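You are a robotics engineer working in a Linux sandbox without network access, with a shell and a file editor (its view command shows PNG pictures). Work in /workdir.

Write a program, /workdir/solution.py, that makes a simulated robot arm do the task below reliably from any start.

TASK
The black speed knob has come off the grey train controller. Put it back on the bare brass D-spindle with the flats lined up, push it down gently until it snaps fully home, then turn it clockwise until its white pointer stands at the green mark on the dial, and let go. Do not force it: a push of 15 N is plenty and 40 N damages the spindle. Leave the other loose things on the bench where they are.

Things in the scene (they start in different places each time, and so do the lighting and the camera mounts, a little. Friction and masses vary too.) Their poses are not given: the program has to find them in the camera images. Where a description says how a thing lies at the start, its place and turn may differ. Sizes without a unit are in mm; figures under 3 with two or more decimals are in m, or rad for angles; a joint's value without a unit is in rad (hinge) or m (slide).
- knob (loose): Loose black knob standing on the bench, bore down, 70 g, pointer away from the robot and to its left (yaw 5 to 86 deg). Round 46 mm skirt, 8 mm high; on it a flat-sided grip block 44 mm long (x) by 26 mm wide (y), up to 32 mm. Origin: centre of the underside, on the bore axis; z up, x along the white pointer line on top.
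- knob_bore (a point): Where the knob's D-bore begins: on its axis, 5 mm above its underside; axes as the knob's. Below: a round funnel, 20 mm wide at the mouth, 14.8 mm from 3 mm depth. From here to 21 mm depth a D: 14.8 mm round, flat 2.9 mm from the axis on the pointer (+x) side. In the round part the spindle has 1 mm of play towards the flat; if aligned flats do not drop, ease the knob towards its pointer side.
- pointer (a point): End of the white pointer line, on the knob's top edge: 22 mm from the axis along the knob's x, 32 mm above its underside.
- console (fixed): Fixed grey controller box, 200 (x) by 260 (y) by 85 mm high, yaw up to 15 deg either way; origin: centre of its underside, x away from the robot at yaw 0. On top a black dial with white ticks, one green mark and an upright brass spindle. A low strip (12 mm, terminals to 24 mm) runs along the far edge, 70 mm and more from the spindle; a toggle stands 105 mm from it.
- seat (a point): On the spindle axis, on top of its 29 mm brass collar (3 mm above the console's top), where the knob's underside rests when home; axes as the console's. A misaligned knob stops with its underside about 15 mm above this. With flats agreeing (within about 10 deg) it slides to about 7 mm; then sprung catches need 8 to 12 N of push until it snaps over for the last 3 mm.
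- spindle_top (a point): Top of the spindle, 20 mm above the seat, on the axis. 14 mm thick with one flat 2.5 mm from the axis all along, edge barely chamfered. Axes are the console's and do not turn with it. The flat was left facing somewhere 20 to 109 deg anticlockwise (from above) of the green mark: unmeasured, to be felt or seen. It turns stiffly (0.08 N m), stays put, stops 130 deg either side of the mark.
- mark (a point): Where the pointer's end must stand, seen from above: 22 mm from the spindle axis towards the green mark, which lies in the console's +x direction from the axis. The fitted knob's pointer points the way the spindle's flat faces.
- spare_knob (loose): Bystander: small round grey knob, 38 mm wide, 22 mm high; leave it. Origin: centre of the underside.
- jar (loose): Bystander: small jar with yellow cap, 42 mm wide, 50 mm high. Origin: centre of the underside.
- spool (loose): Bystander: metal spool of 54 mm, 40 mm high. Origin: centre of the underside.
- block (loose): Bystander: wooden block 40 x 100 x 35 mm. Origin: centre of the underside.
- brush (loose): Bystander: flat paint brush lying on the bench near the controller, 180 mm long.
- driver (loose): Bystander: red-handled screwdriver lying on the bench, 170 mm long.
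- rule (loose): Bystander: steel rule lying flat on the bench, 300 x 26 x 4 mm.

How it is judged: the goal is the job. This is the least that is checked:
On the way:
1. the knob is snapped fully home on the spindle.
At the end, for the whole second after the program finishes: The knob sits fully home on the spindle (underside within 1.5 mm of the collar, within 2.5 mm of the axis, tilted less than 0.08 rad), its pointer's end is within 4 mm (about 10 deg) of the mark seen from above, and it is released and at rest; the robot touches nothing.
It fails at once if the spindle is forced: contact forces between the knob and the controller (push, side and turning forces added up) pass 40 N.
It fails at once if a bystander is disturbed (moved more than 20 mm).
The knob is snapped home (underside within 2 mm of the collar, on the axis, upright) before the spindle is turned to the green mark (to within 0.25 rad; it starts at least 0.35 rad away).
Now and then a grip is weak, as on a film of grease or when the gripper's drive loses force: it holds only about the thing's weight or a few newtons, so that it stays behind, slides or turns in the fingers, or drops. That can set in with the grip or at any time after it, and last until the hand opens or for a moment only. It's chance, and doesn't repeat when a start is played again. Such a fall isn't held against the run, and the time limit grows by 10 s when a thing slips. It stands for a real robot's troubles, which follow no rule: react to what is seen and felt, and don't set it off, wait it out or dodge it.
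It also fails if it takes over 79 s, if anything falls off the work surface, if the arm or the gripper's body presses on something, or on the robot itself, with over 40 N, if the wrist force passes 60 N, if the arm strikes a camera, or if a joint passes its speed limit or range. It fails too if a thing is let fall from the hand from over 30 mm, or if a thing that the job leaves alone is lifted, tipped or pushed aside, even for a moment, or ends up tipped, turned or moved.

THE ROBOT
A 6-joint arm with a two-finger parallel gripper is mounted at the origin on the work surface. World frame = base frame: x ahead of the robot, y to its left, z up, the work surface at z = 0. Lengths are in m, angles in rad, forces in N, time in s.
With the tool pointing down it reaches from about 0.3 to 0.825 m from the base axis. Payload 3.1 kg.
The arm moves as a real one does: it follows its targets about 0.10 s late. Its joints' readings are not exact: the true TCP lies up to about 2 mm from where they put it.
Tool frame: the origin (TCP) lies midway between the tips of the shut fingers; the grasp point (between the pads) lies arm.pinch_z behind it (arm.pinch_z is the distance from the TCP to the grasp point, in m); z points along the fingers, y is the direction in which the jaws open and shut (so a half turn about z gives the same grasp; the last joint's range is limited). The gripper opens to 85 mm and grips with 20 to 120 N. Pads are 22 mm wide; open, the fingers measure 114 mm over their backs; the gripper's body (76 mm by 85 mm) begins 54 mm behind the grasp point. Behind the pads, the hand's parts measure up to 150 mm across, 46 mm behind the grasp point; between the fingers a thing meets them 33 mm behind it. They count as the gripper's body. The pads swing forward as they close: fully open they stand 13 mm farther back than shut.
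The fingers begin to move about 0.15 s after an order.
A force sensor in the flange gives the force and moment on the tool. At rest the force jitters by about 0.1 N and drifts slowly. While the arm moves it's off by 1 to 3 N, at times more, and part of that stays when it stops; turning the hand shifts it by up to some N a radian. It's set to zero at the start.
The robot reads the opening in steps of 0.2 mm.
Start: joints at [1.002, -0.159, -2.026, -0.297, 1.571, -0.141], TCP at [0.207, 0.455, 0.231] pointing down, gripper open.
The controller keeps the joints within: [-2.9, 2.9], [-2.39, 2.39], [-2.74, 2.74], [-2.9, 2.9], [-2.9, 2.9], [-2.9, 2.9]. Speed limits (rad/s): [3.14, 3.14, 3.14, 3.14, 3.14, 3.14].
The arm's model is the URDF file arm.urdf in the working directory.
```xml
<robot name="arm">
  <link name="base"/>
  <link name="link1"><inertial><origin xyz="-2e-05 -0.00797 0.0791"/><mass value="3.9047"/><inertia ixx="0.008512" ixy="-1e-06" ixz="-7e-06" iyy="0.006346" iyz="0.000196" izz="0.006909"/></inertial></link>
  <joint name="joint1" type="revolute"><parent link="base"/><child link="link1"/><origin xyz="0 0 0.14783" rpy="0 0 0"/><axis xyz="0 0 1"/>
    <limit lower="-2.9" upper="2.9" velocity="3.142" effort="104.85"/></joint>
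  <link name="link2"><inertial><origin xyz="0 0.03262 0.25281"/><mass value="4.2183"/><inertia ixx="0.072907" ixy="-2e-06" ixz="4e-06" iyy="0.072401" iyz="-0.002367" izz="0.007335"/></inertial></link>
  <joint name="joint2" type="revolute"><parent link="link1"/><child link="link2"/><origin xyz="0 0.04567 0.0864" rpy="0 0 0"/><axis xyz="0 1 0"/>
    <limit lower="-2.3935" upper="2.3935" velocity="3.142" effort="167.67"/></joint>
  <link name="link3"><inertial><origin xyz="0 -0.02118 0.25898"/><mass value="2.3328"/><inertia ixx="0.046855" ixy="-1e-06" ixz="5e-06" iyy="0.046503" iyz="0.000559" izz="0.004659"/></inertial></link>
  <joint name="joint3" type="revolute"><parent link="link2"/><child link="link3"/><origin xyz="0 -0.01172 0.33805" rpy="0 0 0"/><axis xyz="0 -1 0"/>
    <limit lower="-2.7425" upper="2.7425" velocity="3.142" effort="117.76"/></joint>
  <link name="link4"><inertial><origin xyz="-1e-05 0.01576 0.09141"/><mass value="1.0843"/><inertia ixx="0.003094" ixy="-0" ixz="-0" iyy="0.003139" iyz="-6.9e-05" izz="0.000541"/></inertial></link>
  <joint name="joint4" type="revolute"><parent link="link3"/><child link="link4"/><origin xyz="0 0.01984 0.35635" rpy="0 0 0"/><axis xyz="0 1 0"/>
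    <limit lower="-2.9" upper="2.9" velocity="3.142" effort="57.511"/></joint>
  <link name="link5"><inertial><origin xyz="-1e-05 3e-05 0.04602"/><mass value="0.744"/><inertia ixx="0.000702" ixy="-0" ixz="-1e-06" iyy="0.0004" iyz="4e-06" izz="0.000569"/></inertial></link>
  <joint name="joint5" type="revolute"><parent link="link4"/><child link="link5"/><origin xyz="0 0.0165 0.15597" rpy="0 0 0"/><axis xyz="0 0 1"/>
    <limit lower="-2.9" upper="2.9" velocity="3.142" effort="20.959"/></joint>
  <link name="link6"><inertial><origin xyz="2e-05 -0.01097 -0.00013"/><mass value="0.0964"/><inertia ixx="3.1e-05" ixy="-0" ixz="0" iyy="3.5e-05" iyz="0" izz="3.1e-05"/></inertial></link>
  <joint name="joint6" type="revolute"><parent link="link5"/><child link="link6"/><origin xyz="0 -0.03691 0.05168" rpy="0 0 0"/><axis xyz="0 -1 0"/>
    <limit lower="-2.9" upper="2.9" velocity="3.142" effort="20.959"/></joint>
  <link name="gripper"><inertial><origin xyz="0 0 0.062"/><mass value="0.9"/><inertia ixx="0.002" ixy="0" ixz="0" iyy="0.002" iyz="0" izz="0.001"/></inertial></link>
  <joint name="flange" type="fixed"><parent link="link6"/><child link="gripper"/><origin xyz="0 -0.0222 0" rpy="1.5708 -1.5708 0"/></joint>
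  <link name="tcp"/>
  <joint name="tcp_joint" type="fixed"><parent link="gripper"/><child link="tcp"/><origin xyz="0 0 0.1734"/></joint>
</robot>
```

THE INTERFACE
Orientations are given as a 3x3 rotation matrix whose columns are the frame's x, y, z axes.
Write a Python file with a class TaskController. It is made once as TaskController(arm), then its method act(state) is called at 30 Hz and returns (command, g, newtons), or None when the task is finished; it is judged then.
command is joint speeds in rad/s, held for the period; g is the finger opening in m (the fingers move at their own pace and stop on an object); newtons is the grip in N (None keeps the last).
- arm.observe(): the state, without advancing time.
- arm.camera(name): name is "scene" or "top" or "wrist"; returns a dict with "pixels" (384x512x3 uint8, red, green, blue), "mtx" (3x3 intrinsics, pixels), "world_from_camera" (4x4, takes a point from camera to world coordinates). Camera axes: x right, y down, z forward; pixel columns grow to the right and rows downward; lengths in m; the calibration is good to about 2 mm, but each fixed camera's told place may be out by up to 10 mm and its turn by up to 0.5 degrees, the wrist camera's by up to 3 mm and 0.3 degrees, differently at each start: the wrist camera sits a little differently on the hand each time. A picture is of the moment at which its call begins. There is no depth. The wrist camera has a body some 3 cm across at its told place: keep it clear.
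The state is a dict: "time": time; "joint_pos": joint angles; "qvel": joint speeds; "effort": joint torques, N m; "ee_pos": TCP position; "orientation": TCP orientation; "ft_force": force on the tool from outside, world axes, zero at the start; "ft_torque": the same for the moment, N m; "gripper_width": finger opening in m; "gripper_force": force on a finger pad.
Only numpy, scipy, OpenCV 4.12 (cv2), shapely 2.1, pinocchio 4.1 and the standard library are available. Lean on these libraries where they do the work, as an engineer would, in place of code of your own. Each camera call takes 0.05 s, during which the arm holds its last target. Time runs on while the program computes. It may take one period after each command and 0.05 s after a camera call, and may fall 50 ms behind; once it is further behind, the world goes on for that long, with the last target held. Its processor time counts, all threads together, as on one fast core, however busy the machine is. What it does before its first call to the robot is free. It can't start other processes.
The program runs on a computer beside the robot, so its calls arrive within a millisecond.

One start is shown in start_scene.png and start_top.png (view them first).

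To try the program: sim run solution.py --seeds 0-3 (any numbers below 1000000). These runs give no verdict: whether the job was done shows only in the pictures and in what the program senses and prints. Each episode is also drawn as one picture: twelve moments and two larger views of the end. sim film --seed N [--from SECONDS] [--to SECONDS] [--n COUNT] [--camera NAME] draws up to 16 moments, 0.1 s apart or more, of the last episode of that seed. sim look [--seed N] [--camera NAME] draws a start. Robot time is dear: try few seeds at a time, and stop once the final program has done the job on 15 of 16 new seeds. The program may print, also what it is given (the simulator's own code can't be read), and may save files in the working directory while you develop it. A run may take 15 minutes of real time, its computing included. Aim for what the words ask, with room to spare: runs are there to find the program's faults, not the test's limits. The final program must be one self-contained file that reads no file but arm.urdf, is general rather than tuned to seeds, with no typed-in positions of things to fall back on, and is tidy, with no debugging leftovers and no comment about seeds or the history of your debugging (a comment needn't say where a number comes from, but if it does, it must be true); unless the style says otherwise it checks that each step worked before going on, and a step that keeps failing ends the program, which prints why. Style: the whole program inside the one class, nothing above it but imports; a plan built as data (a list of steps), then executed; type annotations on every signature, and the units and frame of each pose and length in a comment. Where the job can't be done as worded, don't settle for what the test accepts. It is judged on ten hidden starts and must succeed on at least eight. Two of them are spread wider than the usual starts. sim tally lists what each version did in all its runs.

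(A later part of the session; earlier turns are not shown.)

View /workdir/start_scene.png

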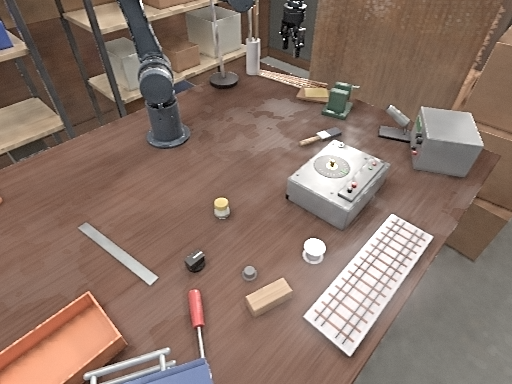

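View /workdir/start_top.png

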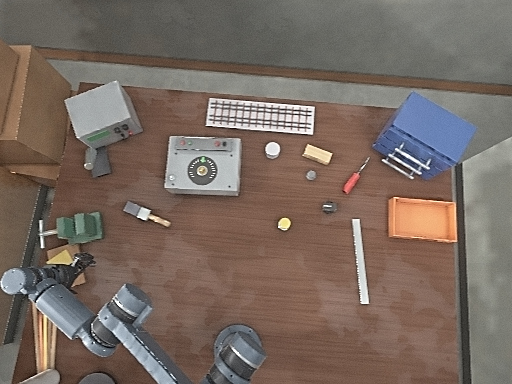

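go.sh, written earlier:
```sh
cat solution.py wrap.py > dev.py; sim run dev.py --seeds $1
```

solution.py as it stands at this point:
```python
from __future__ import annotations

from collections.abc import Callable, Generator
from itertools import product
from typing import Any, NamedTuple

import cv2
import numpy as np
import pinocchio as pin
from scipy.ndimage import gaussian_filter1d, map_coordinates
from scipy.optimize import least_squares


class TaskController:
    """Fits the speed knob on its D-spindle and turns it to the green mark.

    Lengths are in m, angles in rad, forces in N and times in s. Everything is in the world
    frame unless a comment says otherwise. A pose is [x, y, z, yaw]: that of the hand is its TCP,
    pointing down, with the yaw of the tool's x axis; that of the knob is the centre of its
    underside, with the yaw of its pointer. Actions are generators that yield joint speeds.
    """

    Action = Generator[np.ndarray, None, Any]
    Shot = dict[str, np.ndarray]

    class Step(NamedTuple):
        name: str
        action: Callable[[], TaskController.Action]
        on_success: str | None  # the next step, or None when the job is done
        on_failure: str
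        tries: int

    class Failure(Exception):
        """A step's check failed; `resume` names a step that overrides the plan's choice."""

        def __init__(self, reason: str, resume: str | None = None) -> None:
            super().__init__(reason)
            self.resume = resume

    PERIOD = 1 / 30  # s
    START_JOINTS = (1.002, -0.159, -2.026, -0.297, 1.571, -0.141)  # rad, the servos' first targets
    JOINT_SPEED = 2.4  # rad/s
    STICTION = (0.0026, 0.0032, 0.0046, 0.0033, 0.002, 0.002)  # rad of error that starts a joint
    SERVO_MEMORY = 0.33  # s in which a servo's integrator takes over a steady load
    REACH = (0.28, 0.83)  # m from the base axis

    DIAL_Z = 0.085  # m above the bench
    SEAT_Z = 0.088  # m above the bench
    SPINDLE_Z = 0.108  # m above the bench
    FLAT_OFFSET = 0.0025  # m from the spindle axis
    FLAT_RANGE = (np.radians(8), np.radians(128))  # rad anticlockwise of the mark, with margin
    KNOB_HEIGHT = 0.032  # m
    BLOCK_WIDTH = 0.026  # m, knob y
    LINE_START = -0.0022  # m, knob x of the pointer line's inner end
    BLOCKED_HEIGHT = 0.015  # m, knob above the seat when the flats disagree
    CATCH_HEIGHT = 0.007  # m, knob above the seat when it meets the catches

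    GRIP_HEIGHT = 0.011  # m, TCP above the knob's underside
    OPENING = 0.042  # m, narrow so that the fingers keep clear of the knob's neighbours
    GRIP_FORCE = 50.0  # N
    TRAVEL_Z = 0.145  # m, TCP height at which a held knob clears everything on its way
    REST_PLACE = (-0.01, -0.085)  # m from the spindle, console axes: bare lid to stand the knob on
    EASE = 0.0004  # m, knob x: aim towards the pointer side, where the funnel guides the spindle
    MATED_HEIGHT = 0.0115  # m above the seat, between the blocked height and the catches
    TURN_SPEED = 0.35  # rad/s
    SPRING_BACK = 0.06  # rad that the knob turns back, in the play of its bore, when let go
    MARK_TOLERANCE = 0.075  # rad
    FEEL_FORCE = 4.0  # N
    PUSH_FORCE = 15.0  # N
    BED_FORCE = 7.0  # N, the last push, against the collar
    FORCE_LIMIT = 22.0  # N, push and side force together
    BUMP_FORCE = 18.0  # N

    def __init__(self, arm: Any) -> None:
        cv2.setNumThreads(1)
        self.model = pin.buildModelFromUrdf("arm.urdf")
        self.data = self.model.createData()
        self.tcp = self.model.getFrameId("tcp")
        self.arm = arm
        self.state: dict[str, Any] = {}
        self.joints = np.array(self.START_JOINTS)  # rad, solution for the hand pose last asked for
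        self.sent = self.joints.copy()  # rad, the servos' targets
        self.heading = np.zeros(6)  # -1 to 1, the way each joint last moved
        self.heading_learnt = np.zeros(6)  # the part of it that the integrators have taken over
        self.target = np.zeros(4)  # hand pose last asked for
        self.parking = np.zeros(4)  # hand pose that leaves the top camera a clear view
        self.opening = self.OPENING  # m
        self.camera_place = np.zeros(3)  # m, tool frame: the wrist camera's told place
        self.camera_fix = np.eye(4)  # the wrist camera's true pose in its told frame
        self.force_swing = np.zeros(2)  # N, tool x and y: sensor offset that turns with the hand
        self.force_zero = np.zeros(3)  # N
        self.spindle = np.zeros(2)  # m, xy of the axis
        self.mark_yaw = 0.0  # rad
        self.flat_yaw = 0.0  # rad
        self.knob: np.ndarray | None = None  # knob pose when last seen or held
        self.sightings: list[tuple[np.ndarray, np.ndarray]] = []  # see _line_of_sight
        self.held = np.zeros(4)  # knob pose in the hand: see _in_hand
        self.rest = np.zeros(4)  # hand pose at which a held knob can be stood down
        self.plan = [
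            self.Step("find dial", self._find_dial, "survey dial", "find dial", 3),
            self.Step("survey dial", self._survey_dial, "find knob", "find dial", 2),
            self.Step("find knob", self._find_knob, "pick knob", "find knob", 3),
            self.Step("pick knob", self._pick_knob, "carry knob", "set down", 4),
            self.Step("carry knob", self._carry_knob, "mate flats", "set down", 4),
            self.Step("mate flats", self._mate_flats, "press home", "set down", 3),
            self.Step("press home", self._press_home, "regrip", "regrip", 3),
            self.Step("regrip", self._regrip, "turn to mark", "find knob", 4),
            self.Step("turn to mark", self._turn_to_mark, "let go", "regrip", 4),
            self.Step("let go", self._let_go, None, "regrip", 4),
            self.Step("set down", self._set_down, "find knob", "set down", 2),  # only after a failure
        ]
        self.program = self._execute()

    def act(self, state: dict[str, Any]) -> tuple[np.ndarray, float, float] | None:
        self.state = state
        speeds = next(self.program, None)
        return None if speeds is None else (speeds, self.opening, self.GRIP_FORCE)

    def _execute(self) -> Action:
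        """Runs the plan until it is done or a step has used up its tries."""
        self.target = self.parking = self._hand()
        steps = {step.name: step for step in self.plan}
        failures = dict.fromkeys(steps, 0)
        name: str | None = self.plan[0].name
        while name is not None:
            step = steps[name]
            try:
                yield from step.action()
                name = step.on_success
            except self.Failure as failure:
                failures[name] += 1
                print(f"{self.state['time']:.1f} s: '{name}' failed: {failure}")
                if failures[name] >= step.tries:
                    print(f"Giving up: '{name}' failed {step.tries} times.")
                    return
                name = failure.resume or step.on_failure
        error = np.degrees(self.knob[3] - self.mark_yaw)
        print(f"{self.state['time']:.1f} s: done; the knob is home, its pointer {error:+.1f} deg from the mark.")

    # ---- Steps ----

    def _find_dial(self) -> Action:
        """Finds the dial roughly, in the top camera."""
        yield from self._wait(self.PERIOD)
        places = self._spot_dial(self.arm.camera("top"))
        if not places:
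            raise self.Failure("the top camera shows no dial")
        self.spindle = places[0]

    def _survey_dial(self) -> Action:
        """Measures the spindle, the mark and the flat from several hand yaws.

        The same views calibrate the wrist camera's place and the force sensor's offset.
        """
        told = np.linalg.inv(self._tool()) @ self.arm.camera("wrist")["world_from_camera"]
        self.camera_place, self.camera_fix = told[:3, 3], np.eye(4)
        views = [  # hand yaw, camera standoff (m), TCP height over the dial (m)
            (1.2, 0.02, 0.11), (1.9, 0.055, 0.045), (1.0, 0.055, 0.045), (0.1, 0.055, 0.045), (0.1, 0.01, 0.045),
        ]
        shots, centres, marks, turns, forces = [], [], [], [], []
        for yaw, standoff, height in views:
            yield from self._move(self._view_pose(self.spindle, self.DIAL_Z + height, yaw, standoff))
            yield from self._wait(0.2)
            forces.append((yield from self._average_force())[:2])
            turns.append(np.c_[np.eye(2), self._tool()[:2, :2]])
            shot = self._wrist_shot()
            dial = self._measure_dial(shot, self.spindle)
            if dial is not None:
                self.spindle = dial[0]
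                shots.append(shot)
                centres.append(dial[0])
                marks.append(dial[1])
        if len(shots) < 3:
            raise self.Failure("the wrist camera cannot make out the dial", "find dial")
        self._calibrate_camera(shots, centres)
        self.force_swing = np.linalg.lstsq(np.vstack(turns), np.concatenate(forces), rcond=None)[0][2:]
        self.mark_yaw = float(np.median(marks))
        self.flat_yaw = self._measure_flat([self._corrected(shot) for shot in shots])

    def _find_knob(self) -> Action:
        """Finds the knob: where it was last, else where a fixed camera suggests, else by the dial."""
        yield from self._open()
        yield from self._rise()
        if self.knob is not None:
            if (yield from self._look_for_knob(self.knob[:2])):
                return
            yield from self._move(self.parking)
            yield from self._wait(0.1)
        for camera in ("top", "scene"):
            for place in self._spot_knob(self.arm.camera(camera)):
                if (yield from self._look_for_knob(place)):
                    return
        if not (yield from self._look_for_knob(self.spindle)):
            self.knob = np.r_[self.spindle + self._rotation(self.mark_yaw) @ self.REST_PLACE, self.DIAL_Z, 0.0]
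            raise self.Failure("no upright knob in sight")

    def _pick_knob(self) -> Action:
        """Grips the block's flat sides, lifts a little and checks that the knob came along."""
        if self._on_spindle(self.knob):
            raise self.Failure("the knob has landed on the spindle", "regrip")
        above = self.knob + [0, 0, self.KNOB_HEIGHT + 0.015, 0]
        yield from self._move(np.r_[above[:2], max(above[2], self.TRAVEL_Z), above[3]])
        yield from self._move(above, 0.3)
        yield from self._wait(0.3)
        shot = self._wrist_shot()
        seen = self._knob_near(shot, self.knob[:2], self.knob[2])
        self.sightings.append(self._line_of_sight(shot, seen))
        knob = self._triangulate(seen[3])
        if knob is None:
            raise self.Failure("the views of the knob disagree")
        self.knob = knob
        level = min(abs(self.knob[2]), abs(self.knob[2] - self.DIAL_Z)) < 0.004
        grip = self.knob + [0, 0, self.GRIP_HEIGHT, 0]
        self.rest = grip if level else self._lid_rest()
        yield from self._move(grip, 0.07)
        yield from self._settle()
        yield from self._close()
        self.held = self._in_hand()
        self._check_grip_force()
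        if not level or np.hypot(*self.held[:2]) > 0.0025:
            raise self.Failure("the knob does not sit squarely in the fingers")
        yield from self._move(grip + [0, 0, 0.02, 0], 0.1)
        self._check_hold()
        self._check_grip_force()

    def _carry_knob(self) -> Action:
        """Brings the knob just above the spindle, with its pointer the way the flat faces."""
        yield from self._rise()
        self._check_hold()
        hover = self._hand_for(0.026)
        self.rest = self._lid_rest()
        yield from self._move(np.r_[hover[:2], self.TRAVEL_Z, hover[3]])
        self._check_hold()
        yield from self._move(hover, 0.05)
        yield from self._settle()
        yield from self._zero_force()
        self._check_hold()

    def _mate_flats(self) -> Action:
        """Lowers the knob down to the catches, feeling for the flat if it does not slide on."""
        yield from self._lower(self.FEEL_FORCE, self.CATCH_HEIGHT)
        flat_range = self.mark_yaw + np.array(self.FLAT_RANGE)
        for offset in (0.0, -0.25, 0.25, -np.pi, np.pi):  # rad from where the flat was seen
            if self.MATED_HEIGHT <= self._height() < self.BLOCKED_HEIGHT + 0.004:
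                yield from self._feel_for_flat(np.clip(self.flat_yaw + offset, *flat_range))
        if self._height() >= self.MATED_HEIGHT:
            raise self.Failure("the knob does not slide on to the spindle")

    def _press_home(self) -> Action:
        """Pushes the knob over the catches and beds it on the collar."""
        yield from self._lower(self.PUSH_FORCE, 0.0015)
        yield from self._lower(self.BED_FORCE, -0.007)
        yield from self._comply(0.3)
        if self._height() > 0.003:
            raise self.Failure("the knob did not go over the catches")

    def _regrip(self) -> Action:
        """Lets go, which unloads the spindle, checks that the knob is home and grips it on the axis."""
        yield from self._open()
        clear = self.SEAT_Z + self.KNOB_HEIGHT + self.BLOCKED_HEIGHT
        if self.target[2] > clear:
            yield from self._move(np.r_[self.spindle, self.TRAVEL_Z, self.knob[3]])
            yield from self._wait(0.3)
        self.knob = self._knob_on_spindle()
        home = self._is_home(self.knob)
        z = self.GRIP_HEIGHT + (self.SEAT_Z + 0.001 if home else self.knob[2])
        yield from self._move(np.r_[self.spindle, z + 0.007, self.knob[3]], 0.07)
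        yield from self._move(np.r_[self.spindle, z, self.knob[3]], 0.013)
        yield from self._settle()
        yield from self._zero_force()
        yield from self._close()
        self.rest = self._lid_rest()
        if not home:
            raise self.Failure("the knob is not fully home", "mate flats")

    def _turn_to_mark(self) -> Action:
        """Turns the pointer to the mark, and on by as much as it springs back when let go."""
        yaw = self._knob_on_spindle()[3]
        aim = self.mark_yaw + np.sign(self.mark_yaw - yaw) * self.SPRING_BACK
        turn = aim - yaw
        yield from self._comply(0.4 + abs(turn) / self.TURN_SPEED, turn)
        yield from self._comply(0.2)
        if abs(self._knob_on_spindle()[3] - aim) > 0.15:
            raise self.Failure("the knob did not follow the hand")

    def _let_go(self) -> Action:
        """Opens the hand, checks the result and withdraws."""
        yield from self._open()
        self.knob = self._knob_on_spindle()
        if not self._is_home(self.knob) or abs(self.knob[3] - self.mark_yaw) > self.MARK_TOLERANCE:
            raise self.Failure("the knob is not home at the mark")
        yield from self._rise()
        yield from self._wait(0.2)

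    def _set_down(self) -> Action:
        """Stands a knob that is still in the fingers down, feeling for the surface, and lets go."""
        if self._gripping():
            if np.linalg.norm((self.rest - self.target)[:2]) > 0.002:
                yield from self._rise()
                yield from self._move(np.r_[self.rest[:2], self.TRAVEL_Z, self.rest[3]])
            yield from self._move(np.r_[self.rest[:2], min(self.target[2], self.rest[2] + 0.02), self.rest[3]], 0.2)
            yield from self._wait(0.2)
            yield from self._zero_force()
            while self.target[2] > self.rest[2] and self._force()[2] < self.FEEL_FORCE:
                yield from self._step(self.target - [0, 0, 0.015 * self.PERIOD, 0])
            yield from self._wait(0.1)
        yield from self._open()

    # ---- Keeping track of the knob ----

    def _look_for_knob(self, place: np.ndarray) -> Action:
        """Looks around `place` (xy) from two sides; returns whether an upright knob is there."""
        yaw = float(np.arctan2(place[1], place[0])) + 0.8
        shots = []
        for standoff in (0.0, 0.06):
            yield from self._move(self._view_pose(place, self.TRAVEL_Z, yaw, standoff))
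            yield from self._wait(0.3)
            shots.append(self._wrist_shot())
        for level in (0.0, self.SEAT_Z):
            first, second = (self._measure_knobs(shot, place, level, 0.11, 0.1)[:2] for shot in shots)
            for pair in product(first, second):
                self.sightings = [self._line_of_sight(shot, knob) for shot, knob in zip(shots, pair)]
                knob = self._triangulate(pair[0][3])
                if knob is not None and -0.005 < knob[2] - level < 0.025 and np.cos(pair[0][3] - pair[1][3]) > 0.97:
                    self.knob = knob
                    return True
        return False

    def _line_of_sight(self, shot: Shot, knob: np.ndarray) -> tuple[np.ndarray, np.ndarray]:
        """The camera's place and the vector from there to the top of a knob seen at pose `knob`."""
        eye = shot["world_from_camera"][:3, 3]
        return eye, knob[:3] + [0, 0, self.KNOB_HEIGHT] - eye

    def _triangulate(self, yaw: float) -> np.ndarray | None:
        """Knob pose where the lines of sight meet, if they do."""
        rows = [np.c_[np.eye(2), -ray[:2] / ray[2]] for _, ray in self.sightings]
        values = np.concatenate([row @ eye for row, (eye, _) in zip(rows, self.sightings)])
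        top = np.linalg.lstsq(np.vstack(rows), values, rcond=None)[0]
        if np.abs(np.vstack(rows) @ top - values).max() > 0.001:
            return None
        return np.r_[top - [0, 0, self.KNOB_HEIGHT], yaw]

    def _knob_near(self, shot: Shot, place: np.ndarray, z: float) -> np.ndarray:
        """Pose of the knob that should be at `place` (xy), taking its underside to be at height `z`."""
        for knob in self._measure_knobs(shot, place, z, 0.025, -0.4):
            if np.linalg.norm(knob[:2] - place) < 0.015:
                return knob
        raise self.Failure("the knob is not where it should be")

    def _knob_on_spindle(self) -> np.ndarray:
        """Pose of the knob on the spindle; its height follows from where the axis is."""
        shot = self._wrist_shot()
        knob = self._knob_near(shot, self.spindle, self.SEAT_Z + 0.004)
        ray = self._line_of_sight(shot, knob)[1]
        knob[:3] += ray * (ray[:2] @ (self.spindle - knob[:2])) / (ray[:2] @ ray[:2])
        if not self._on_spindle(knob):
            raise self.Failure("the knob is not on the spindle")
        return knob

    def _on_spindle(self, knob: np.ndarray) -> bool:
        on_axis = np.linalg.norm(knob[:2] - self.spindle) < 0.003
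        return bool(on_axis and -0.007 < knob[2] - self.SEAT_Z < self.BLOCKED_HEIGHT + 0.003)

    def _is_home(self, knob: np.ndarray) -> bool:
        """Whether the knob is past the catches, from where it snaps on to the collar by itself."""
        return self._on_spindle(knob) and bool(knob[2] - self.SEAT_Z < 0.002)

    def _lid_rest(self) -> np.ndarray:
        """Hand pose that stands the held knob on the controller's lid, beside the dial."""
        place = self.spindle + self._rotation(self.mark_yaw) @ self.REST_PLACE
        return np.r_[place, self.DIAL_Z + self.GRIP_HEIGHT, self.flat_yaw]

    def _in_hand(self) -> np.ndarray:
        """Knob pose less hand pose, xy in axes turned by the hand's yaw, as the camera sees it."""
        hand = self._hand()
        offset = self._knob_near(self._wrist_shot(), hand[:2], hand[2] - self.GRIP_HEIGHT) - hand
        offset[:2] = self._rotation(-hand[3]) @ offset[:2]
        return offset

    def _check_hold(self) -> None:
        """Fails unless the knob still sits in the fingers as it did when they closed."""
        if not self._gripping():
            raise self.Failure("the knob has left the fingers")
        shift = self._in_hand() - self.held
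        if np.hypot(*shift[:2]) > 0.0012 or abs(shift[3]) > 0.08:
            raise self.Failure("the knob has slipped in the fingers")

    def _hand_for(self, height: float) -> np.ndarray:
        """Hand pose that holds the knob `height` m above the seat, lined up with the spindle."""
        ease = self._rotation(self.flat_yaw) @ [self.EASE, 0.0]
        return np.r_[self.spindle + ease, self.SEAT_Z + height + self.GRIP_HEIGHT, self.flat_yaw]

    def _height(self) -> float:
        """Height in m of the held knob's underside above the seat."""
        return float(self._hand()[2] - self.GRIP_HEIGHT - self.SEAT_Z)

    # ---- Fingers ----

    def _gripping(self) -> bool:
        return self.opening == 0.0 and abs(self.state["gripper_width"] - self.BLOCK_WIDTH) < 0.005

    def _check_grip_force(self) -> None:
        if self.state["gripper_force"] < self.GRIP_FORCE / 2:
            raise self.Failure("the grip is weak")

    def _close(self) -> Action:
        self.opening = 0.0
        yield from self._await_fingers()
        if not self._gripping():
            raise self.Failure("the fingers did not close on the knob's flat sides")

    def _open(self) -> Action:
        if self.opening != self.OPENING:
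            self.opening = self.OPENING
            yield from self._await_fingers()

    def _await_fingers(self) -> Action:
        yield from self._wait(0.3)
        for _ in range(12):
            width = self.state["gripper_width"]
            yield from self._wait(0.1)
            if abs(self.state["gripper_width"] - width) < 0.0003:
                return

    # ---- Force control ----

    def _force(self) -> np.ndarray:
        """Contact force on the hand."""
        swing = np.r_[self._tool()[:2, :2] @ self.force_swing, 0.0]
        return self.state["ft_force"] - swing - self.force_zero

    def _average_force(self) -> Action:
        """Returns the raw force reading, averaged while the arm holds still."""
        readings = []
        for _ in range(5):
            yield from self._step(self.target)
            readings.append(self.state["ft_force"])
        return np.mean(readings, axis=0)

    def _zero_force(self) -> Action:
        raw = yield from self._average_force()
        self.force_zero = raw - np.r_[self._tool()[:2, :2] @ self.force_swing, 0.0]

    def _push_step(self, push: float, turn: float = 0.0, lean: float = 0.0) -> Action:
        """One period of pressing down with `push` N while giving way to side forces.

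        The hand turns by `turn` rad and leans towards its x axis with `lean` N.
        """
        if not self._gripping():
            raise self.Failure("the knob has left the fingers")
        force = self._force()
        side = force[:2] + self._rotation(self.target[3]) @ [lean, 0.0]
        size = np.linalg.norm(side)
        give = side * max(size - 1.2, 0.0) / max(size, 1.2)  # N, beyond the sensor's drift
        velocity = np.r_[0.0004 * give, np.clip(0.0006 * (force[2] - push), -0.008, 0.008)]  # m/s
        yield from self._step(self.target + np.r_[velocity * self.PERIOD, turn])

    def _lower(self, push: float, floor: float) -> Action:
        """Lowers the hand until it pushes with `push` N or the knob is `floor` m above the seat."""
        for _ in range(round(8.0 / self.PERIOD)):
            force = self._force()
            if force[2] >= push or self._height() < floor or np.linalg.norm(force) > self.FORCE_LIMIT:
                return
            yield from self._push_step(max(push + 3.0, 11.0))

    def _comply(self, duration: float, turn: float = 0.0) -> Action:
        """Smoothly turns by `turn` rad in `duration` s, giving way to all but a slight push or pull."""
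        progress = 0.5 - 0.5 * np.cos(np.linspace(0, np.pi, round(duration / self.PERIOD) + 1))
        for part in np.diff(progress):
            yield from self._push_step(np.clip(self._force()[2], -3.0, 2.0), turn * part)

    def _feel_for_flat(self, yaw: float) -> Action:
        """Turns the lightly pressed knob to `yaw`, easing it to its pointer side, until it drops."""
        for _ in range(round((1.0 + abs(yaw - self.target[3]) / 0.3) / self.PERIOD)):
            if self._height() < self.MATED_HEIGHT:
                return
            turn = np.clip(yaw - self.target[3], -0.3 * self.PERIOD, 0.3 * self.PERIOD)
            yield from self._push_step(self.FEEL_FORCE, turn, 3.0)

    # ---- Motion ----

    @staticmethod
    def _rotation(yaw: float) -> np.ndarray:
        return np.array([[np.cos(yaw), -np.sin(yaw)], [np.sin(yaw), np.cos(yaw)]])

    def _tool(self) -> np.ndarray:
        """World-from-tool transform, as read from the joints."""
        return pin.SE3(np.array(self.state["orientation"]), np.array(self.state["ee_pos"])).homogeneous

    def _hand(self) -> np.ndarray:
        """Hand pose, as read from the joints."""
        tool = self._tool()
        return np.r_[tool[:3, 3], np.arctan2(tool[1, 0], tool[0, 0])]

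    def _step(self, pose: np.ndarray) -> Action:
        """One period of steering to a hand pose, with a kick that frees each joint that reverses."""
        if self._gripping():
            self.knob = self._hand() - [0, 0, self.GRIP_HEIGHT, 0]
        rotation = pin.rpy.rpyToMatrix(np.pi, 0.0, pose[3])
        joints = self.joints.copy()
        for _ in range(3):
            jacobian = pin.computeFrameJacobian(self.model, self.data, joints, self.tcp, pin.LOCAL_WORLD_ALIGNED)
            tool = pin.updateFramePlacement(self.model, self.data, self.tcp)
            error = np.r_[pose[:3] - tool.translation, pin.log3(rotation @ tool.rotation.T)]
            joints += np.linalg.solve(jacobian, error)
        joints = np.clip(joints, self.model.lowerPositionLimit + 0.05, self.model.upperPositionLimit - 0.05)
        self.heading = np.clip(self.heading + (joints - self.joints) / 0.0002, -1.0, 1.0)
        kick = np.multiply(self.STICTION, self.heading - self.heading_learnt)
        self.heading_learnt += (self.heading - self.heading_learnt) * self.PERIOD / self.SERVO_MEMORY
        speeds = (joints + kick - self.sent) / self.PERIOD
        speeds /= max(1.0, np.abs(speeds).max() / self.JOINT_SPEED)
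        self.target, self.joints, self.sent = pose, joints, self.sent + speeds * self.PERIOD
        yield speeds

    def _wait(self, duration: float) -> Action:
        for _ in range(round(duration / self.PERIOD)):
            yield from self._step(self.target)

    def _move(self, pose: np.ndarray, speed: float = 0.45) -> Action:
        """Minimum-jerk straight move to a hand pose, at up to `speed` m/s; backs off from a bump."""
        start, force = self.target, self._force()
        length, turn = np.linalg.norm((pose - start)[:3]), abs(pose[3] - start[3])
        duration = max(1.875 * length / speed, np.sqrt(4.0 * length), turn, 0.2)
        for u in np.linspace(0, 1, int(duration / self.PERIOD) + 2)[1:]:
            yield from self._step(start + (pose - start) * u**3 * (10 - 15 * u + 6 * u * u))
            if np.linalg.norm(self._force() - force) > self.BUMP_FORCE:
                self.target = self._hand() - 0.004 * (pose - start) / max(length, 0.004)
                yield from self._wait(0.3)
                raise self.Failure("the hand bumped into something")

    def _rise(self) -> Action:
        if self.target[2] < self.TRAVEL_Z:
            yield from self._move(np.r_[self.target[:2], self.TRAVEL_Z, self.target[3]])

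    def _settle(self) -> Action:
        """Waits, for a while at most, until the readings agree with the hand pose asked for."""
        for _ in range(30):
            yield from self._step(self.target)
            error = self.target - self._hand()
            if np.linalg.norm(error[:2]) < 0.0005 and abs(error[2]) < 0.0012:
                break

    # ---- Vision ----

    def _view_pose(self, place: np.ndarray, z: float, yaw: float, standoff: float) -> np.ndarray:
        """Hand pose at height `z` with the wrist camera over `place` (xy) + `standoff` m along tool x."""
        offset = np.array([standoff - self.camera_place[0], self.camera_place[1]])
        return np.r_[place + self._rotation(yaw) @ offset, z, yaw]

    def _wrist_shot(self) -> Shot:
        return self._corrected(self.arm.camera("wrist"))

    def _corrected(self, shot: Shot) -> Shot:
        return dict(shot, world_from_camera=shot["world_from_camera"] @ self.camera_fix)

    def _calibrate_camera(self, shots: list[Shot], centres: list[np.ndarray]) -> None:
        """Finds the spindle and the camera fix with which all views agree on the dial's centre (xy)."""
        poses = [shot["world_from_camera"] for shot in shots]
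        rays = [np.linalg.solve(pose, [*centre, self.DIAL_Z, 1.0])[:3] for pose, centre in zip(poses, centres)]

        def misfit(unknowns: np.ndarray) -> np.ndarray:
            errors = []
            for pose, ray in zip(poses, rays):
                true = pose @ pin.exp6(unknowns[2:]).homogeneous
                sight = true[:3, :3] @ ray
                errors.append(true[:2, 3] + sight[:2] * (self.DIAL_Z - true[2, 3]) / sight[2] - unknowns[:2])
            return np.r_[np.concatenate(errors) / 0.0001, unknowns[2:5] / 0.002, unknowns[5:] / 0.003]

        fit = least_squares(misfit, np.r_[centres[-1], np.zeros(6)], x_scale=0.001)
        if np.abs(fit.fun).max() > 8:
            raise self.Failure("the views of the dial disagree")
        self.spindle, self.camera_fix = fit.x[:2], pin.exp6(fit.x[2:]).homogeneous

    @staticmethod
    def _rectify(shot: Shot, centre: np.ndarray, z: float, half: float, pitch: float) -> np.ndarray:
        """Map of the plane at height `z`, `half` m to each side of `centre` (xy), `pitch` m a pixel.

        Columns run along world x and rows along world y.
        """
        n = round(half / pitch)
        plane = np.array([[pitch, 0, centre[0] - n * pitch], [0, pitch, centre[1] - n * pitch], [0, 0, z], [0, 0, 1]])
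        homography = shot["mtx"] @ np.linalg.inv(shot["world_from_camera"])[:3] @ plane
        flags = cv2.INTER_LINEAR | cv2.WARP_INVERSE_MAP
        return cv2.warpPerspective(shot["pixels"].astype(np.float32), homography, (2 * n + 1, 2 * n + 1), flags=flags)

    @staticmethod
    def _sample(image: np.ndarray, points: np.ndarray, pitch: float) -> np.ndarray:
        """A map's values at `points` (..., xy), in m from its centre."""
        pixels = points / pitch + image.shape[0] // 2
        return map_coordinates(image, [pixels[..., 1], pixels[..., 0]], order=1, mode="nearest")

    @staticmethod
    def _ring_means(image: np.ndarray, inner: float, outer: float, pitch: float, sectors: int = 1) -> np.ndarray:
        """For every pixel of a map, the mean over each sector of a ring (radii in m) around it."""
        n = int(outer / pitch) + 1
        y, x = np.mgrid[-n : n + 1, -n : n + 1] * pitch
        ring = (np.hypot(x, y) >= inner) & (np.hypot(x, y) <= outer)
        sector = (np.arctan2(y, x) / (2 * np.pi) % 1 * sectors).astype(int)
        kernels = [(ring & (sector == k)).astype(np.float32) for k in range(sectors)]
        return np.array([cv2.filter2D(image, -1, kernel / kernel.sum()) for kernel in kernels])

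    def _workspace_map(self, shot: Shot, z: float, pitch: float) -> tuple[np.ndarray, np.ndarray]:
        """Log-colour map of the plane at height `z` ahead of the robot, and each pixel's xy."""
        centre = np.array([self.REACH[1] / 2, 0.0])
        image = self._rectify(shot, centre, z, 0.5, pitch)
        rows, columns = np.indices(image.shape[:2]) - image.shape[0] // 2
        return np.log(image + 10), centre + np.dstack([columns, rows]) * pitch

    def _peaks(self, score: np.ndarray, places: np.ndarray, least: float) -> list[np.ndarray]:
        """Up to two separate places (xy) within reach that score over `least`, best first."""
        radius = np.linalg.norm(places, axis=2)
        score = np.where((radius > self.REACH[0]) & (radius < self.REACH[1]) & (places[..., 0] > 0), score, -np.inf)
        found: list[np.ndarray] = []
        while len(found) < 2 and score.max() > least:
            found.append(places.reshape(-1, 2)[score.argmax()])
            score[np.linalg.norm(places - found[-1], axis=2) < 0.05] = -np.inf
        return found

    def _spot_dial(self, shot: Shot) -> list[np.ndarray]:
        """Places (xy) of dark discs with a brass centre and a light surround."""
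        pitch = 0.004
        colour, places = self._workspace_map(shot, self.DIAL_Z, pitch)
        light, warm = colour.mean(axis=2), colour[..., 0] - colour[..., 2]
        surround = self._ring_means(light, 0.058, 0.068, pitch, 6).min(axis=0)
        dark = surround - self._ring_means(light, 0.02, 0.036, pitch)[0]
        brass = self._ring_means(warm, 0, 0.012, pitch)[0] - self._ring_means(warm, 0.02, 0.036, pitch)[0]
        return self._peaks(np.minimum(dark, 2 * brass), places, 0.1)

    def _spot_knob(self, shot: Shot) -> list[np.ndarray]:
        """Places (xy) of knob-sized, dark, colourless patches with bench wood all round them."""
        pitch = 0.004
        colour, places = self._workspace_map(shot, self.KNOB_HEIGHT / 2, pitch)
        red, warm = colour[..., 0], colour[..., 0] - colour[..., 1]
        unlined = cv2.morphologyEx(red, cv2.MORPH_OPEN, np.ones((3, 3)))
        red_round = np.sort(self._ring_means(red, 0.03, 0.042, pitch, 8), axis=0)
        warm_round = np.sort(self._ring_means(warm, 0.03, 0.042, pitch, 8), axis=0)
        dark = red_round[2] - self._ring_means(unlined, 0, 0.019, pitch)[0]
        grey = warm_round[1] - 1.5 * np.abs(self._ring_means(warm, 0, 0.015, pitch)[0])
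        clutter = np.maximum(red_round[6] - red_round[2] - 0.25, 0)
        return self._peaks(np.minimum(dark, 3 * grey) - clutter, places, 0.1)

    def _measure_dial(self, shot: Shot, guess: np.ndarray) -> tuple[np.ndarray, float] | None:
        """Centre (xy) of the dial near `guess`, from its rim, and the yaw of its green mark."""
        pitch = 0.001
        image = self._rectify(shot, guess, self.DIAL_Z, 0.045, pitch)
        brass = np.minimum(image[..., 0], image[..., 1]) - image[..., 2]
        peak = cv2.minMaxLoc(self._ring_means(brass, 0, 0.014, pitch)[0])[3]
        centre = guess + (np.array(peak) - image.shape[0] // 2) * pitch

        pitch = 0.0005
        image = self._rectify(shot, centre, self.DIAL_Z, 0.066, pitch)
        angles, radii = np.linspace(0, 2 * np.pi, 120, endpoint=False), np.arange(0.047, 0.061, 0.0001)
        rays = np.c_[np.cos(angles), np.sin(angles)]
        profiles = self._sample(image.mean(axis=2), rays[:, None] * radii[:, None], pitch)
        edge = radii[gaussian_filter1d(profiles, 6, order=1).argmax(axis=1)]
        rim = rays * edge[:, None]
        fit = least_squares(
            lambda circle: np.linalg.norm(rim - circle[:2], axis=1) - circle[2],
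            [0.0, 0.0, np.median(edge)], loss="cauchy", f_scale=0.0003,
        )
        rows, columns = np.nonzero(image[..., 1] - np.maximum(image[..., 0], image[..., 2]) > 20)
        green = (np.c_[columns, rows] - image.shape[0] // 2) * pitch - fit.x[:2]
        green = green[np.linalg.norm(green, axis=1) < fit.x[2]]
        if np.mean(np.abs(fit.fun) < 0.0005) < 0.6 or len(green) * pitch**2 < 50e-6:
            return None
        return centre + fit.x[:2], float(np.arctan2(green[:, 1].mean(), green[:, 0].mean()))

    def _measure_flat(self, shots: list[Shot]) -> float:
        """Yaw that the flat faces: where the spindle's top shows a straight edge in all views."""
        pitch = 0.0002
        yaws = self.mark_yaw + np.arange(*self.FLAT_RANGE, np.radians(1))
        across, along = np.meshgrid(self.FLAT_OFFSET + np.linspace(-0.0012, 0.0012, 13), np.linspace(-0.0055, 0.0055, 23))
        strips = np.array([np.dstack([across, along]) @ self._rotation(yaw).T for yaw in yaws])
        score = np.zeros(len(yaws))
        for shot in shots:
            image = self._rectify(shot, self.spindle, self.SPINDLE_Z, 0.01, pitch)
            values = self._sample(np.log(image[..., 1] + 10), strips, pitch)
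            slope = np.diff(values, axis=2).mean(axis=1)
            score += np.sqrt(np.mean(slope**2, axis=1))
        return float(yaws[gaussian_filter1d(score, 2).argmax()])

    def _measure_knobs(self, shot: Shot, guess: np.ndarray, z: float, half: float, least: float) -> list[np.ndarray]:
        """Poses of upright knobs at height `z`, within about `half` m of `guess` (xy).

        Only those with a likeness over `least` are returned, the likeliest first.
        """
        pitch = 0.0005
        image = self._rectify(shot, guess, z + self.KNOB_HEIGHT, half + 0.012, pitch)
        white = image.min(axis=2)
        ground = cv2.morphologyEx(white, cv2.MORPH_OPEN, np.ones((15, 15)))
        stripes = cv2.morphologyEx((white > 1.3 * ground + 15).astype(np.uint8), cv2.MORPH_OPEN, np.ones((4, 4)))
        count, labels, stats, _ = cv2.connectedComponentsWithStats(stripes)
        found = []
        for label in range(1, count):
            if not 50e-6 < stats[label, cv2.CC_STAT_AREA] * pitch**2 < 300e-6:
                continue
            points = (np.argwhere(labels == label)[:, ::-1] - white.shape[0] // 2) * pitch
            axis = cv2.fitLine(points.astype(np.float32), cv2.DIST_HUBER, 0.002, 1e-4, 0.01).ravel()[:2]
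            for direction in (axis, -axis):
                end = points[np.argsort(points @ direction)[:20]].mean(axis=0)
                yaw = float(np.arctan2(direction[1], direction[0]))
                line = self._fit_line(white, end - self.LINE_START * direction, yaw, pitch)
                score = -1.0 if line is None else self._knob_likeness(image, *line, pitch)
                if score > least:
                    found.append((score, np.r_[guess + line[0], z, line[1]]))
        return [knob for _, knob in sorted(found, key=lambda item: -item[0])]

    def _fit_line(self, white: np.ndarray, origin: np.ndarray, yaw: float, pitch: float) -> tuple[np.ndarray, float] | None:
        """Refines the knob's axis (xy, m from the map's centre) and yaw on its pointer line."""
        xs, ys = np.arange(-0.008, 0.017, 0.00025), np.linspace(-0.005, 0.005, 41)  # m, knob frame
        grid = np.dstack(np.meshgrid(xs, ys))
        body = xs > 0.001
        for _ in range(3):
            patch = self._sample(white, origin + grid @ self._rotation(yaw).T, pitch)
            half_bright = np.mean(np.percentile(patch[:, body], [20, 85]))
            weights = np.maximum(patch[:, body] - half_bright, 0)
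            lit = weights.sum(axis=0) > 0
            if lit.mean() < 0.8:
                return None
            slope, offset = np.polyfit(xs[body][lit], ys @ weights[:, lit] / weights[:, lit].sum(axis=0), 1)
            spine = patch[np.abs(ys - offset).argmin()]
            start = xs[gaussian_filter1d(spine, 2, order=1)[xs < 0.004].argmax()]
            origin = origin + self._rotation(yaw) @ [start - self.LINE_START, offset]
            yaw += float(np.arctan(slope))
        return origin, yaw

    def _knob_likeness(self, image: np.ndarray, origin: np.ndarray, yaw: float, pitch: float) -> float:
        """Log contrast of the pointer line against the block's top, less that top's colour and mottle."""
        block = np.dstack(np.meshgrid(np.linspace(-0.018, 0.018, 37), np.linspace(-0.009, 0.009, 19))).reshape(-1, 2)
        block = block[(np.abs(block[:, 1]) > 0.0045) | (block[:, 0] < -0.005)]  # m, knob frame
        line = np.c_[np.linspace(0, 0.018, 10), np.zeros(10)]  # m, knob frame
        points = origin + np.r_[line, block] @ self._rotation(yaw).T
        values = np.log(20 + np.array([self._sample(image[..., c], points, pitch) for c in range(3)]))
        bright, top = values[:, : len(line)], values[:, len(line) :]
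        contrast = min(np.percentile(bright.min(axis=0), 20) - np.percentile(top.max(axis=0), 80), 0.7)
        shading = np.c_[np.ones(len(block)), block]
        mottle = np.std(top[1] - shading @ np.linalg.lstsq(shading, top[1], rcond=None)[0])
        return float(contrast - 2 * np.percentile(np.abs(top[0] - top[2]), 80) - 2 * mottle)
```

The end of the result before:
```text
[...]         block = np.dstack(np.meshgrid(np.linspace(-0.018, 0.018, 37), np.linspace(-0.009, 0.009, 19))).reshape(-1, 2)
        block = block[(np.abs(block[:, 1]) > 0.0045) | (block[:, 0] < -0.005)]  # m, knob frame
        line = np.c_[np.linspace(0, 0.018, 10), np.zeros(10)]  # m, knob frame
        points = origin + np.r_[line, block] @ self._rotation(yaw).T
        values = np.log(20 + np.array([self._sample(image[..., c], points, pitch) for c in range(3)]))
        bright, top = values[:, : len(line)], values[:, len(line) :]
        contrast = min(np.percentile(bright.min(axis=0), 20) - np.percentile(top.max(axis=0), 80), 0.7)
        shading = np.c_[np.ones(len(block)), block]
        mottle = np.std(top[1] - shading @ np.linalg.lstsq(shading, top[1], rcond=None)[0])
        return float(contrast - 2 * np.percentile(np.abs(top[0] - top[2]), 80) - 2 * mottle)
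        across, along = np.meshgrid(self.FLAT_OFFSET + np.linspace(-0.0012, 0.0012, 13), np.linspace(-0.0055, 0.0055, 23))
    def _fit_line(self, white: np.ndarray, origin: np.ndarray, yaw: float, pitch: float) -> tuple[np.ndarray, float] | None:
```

```bash
cd /workdir; cat > ed.py <<'E'
s=open('solution.py').read()
def rep(a,b):
    global s
    assert s.count(a)==1,a
    s=s.replace(a,b)
rep('''            self.knob = np.r_[self.spindle + self._rotation(self.mark_yaw) @ self.REST_PLACE, self.DIAL_Z, 0.0]
''','''            yield from self._move(self.parking)
            yield from self._wait(0.1)
''')
rep('''        across, along = np.meshgrid(self.FLAT_OFFSET + np.linspace(-0.0012, 0.0012, 13), np.linspace(-0.0055, 0.0055, 23))
        strips = np.array([np.dstack([across, along]) @ self._rotation(yaw).T for yaw in yaws])
''','''        across, along = np.linspace(-0.0012, 0.0012, 13), np.linspace(-0.0055, 0.0055, 23)  # m
        strip = np.dstack(np.meshgrid(self.FLAT_OFFSET + across, along))  # m, spindle frame, x to the flat
        strips = np.array([strip @ self._rotation(yaw).T for yaw in yaws])
''')
rep('''    def _fit_line(self, white: np.ndarray, origin: np.ndarray, yaw: float, pitch: float) -> tuple[np.ndarray, float] | None:
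''','''    def _fit_line(
        self, white: np.ndarray, origin: np.ndarray, yaw: float, pitch: float
    ) -> tuple[np.ndarray, float] | None:
''')
import re
s=re.sub(r'(?m)^(        pitch = [0-9.]+)$',r'\1  # m a pixel',s)
rep("            (1.2, 0.02, 0.11), (1.9, 0.055, 0.045), (1.0, 0.055, 0.045), (0.1, 0.055, 0.045), (0.1, 0.01, 0.045),\n","".join(f"            {v},\n" for v in [(1.2, 0.02, 0.11), (1.9, 0.055, 0.045), (1.0, 0.055, 0.045), (0.1, 0.055, 0.045), (0.1, 0.01, 0.045)]))
rep("# hand yaw, camera standoff (m), TCP height over the dial (m)","# hand yaw (rad), camera standoff along tool x (m), TCP height over the dial (m)")
rep('make out the dial", "find dial")','make out the dial")')
rep("self.KNOB_HEIGHT + 0.015, 0]\n","self.KNOB_HEIGHT + 0.015, 0]  # hand pose, fingertips over the knob\n")
rep("self.DIAL_Z)) < 0.004\n","self.DIAL_Z)) < 0.004  # on bench or lid, to 4 mm\n")
rep("grip = self.knob + [0, 0, self.GRIP_HEIGHT, 0]\n","grip = self.knob + [0, 0, self.GRIP_HEIGHT, 0]  # hand pose\n")
rep("hover = self._hand_for(0.026)\n","hover = self._hand_for(0.026)  # hand pose, the knob 6 mm over the spindle's top\n")
rep("self.KNOB_HEIGHT + self.BLOCKED_HEIGHT\n","self.KNOB_HEIGHT + self.BLOCKED_HEIGHT  # m, z of a perched knob's top\n")
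rep("if home else self.knob[2])\n","if home else self.knob[2])  # m, z of the TCP\n")
rep("for standoff in (0.0, 0.06):\n","for standoff in (0.0, 0.06):  # m along tool x\n")
rep("for level in (0.0, self.SEAT_Z):\n","for level in (0.0, self.SEAT_Z):  # m, z of what it may stand on\n")
rep("np.arange(0.047, 0.061, 0.0001)\n","np.arange(0.047, 0.061, 0.0001)  # rad, m\n")
rep('''def _rise(self) -> Action:
''','''def _rise(self) -> Action:
        """Goes straight up to the travel height."""
''')
rep('''def _gripping(self) -> bool:
''','''def _gripping(self) -> bool:
        """Whether the fingers are shut on something as wide as the knob's block."""
''')
rep('''def _on_spindle(self, knob: np.ndarray) -> bool:
''','''def _on_spindle(self, knob: np.ndarray) -> bool:
        """Whether a knob pose is on the spindle, anywhere from perched to home."""
''')
rep("FLAT_OFFSET = 0.0025  # m from the spindle axis","FLAT_OFFSET = 0.0025  # m from the spindle axis")
rep("KNOB_HEIGHT = 0.032  # m\n","KNOB_HEIGHT = 0.032  # m, knob z\n")
rep('''        self.mark_yaw = 0.0  # rad
        self.flat_yaw = 0.0  # rad''','''        self.mark_yaw = 0.0  # rad, from the axis to the green mark
        self.flat_yaw = 0.0  # rad, the way the spindle's flat faces at the start''')
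open('solution.py','w').write(s)
E
python ed.py; sed -n 296,505p solution.py; awk 'length>120' solution.py; rm d/run_*; sh go.sh 8,13
```

```text
            raise self.Failure("the knob is not home at the mark")
        yield from self._rise()
        yield from self._wait(0.2)

    def _set_down(self) -> Action:
        """Stands a knob that is still in the fingers down, feeling for the surface, and lets go."""
        if self._gripping():
            if np.linalg.norm((self.rest - self.target)[:2]) > 0.002:
                yield from self._rise()
                yield from self._move(np.r_[self.rest[:2], self.TRAVEL_Z, self.rest[3]])
            yield from self._move(np.r_[self.rest[:2], min(self.target[2], self.rest[2] + 0.02), self.rest[3]], 0.2)
            yield from self._wait(0.2)
            yield from self._zero_force()
            while self.target[2] > self.rest[2] and self._force()[2] < self.FEEL_FORCE:
                yield from self._step(self.target - [0, 0, 0.015 * self.PERIOD, 0])
            yield from self._wait(0.1)
        yield from self._open()

    # ---- Keeping track of the knob ----

    def _look_for_knob(self, place: np.ndarray) -> Action:
        """Looks around `place` (xy) from two sides; returns whether an upright knob is there."""
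        yaw = float(np.arctan2(place[1], place[0])) + 0.8
        shots = []
        for standoff in (0.0, 0.06):  # m along tool x
            yield from self._move(self._view_pose(place, self.TRAVEL_Z, yaw, standoff))
            yield from self._wait(0.3)
            shots.append(self._wrist_shot())
        for level in (0.0, self.SEAT_Z):  # m, z of what it may stand on
            first, second = (self._measure_knobs(shot, place, level, 0.11, 0.1)[:2] for shot in shots)
            for pair in product(first, second):
                self.sightings = [self._line_of_sight(shot, knob) for shot, knob in zip(shots, pair)]
                knob = self._triangulate(pair[0][3])
                if knob is not None and -0.005 < knob[2] - level < 0.025 and np.cos(pair[0][3] - pair[1][3]) > 0.97:
                    self.knob = knob
                    return True
        return False

    def _line_of_sight(self, shot: Shot, knob: np.ndarray) -> tuple[np.ndarray, np.ndarray]:
        """The camera's place and the vector from there to the top of a knob seen at pose `knob`."""
        eye = shot["world_from_camera"][:3, 3]
        return eye, knob[:3] + [0, 0, self.KNOB_HEIGHT] - eye

    def _triangulate(self, yaw: float) -> np.ndarray | None:
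        """Knob pose where the lines of sight meet, if they do."""
        rows = [np.c_[np.eye(2), -ray[:2] / ray[2]] for _, ray in self.sightings]
        values = np.concatenate([row @ eye for row, (eye, _) in zip(rows, self.sightings)])
        top = np.linalg.lstsq(np.vstack(rows), values, rcond=None)[0]
        if np.abs(np.vstack(rows) @ top - values).max() > 0.001:
            return None
        return np.r_[top - [0, 0, self.KNOB_HEIGHT], yaw]

    def _knob_near(self, shot: Shot, place: np.ndarray, z: float) -> np.ndarray:
        """Pose of the knob that should be at `place` (xy), taking its underside to be at height `z`."""
        for knob in self._measure_knobs(shot, place, z, 0.025, -0.4):
            if np.linalg.norm(knob[:2] - place) < 0.015:
                return knob
        raise self.Failure("the knob is not where it should be")

    def _knob_on_spindle(self) -> np.ndarray:
        """Pose of the knob on the spindle; its height follows from where the axis is."""
        shot = self._wrist_shot()
        knob = self._knob_near(shot, self.spindle, self.SEAT_Z + 0.004)
        ray = self._line_of_sight(shot, knob)[1]
        knob[:3] += ray * (ray[:2] @ (self.spindle - knob[:2])) / (ray[:2] @ ray[:2])
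        if not self._on_spindle(knob):
            raise self.Failure("the knob is not on the spindle")
        return knob

    def _on_spindle(self, knob: np.ndarray) -> bool:
        """Whether a knob pose is on the spindle, anywhere from perched to home."""
        on_axis = np.linalg.norm(knob[:2] - self.spindle) < 0.003
        return bool(on_axis and -0.007 < knob[2] - self.SEAT_Z < self.BLOCKED_HEIGHT + 0.003)

    def _is_home(self, knob: np.ndarray) -> bool:
        """Whether the knob is past the catches, from where it snaps on to the collar by itself."""
        return self._on_spindle(knob) and bool(knob[2] - self.SEAT_Z < 0.002)

    def _lid_rest(self) -> np.ndarray:
        """Hand pose that stands the held knob on the controller's lid, beside the dial."""
        place = self.spindle + self._rotation(self.mark_yaw) @ self.REST_PLACE
        return np.r_[place, self.DIAL_Z + self.GRIP_HEIGHT, self.flat_yaw]

    def _in_hand(self) -> np.ndarray:
        """Knob pose less hand pose, xy in axes turned by the hand's yaw, as the camera sees it."""
        hand = self._hand()
        offset = self._knob_near(self._wrist_shot(), hand[:2], hand[2] - self.GRIP_HEIGHT) - hand
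        offset[:2] = self._rotation(-hand[3]) @ offset[:2]
        return offset

    def _check_hold(self) -> None:
        """Fails unless the knob still sits in the fingers as it did when they closed."""
        if not self._gripping():
            raise self.Failure("the knob has left the fingers")
        shift = self._in_hand() - self.held
        if np.hypot(*shift[:2]) > 0.0012 or abs(shift[3]) > 0.08:
            raise self.Failure("the knob has slipped in the fingers")

    def _hand_for(self, height: float) -> np.ndarray:
        """Hand pose that holds the knob `height` m above the seat, lined up with the spindle."""
        ease = self._rotation(self.flat_yaw) @ [self.EASE, 0.0]
        return np.r_[self.spindle + ease, self.SEAT_Z + height + self.GRIP_HEIGHT, self.flat_yaw]

    def _height(self) -> float:
        """Height in m of the held knob's underside above the seat."""
        return float(self._hand()[2] - self.GRIP_HEIGHT - self.SEAT_Z)

    # ---- Fingers ----

    def _gripping(self) -> bool:
        """Whether the fingers are shut on something as wide as the knob's block."""
        return self.opening == 0.0 and abs(self.state["gripper_width"] - self.BLOCK_WIDTH) < 0.005

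    def _check_grip_force(self) -> None:
        if self.state["gripper_force"] < self.GRIP_FORCE / 2:
            raise self.Failure("the grip is weak")

    def _close(self) -> Action:
        self.opening = 0.0
        yield from self._await_fingers()
        if not self._gripping():
            raise self.Failure("the fingers did not close on the knob's flat sides")

    def _open(self) -> Action:
        if self.opening != self.OPENING:
            self.opening = self.OPENING
            yield from self._await_fingers()

    def _await_fingers(self) -> Action:
        yield from self._wait(0.3)
        for _ in range(12):
            width = self.state["gripper_width"]
            yield from self._wait(0.1)
            if abs(self.state["gripper_width"] - width) < 0.0003:
                return

    # ---- Force control ----

    def _force(self) -> np.ndarray:
        """Contact force on the hand."""
        swing = np.r_[self._tool()[:2, :2] @ self.force_swing, 0.0]
        return self.state["ft_force"] - swing - self.force_zero

    def _average_force(self) -> Action:
        """Returns the raw force reading, averaged while the arm holds still."""
        readings = []
        for _ in range(5):
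            yield from self._step(self.target)
            readings.append(self.state["ft_force"])
        return np.mean(readings, axis=0)

    def _zero_force(self) -> Action:
        raw = yield from self._average_force()
        self.force_zero = raw - np.r_[self._tool()[:2, :2] @ self.force_swing, 0.0]

    def _push_step(self, push: float, turn: float = 0.0, lean: float = 0.0) -> Action:
        """One period of pressing down with `push` N while giving way to side forces.

        The hand turns by `turn` rad and leans towards its x axis with `lean` N.
        """
        if not self._gripping():
            raise self.Failure("the knob has left the fingers")
        force = self._force()
        side = force[:2] + self._rotation(self.target[3]) @ [lean, 0.0]
        size = np.linalg.norm(side)
        give = side * max(size - 1.2, 0.0) / max(size, 1.2)  # N, beyond the sensor's drift
        velocity = np.r_[0.0004 * give, np.clip(0.0006 * (force[2] - push), -0.008, 0.008)]  # m/s
        yield from self._step(self.target + np.r_[velocity * self.PERIOD, turn])

    def _lower(self, push: float, floor: float) -> Action:
        """Lowers the hand until it pushes with `push` N or the knob is `floor` m above the seat."""
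        for _ in range(round(8.0 / self.PERIOD)):
            force = self._force()
            if force[2] >= push or self._height() < floor or np.linalg.norm(force) > self.FORCE_LIMIT:
                return
            yield from self._push_step(max(push + 3.0, 11.0))

    def _comply(self, duration: float, turn: float = 0.0) -> Action:
        """Smoothly turns by `turn` rad in `duration` s, giving way to all but a slight push or pull."""
        progress = 0.5 - 0.5 * np.cos(np.linspace(0, np.pi, round(duration / self.PERIOD) + 1))
        for part in np.diff(progress):
            yield from self._push_step(np.clip(self._force()[2], -3.0, 2.0), turn * part)

    def _feel_for_flat(self, yaw: float) -> Action:
        """Turns the lightly pressed knob to `yaw`, easing it to its pointer side, until it drops."""
        for _ in range(round((1.0 + abs(yaw - self.target[3]) / 0.3) / self.PERIOD)):
            if self._height() < self.MATED_HEIGHT:
                return
            turn = np.clip(yaw - self.target[3], -0.3 * self.PERIOD, 0.3 * self.PERIOD)
            yield from self._push_step(self.FEEL_FORCE, turn, 3.0)

    # ---- Motion ----

    @staticmethod
    def _rotation(yaw: float) -> np.ndarray:
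        return np.array([[np.cos(yaw), -np.sin(yaw)], [np.sin(yaw), np.cos(yaw)]])

    def _tool(self) -> np.ndarray:
        """World-from-tool transform, as read from the joints."""
        return pin.SE3(np.array(self.state["orientation"]), np.array(self.state["ee_pos"])).homogeneous

    def _hand(self) -> np.ndarray:
        """Hand pose, as read from the joints."""
        tool = self._tool()
        return np.r_[tool[:3, 3], np.arctan2(tool[1, 0], tool[0, 0])]

    def _step(self, pose: np.ndarray) -> Action:
        """One period of steering to a hand pose, with a kick that frees each joint that reverses."""
        if self._gripping():
            self.knob = self._hand() - [0, 0, self.GRIP_HEIGHT, 0]
seed 8: ran (33.27 s)
  peaks (forces smoothed over 0.04 s; joint_speed as a share of its limit): {'wrist_N': 7.43, 'joint_speed': 0.61}
  printed:
    32.0 s: done; the knob is home, its pointer +0.1 deg from the mark.
    find dial@0.0 survey dial@0.0 find knob@6.2 pick knob@10.2 carry knob@13.5 mate flats@18.5 press home@21.6 regrip@23.0 turn to mark@25.3 let go@30.8
    d/run_440_354.pkl swing [-4.97 -0.79] mark/flat [  8.4 104.4]
    peak side/z {'mate flats': array([1.6 , 2.76]), 'press home': array([3.14, 8.08]), 'regrip': array([3.09, 8.  ]), 'turn to mark': array([4.3 , 4.02]), 'let go': array([1.78, 2.62])}
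seed 13: ran (32.42 s)
  peaks (forces smoothed over 0.04 s; joint_speed as a share of its limit): {'wrist_N': 8.72, 'joint_speed': 0.67}
  printed:
    26.7 s: 'turn to mark' failed: the knob is not where it should be
    31.1 s: done; the knob is home, its pointer -1.6 deg from the mark.
    find dial@0.0 survey dial@0.0 find knob@7.2 pick knob@10.3 carry knob@14.2 mate flats@17.6 press home@20.5 regrip@22.0 turn to mark@24.6 regrip@26.7 turn to mark@29.0 let go@30.0
    d/run_547_137.pkl swing [-0.89 -2.86] mark/flat [-6.78 19.22]
    peak side/z {'mate flats': array([1.31, 0.83]), 'press home': array([3.43, 8.95]), 'regrip': array([3.5 , 8.79]), 'turn to mark': array([4.36, 3.34]), 'let go': array([1.53, 3.58])}
seed 8 drawn, picture: /workdir/pics/film_20_8.png
seed 13 drawn, picture: /workdir/pics/film_20_13.png
2 run
```

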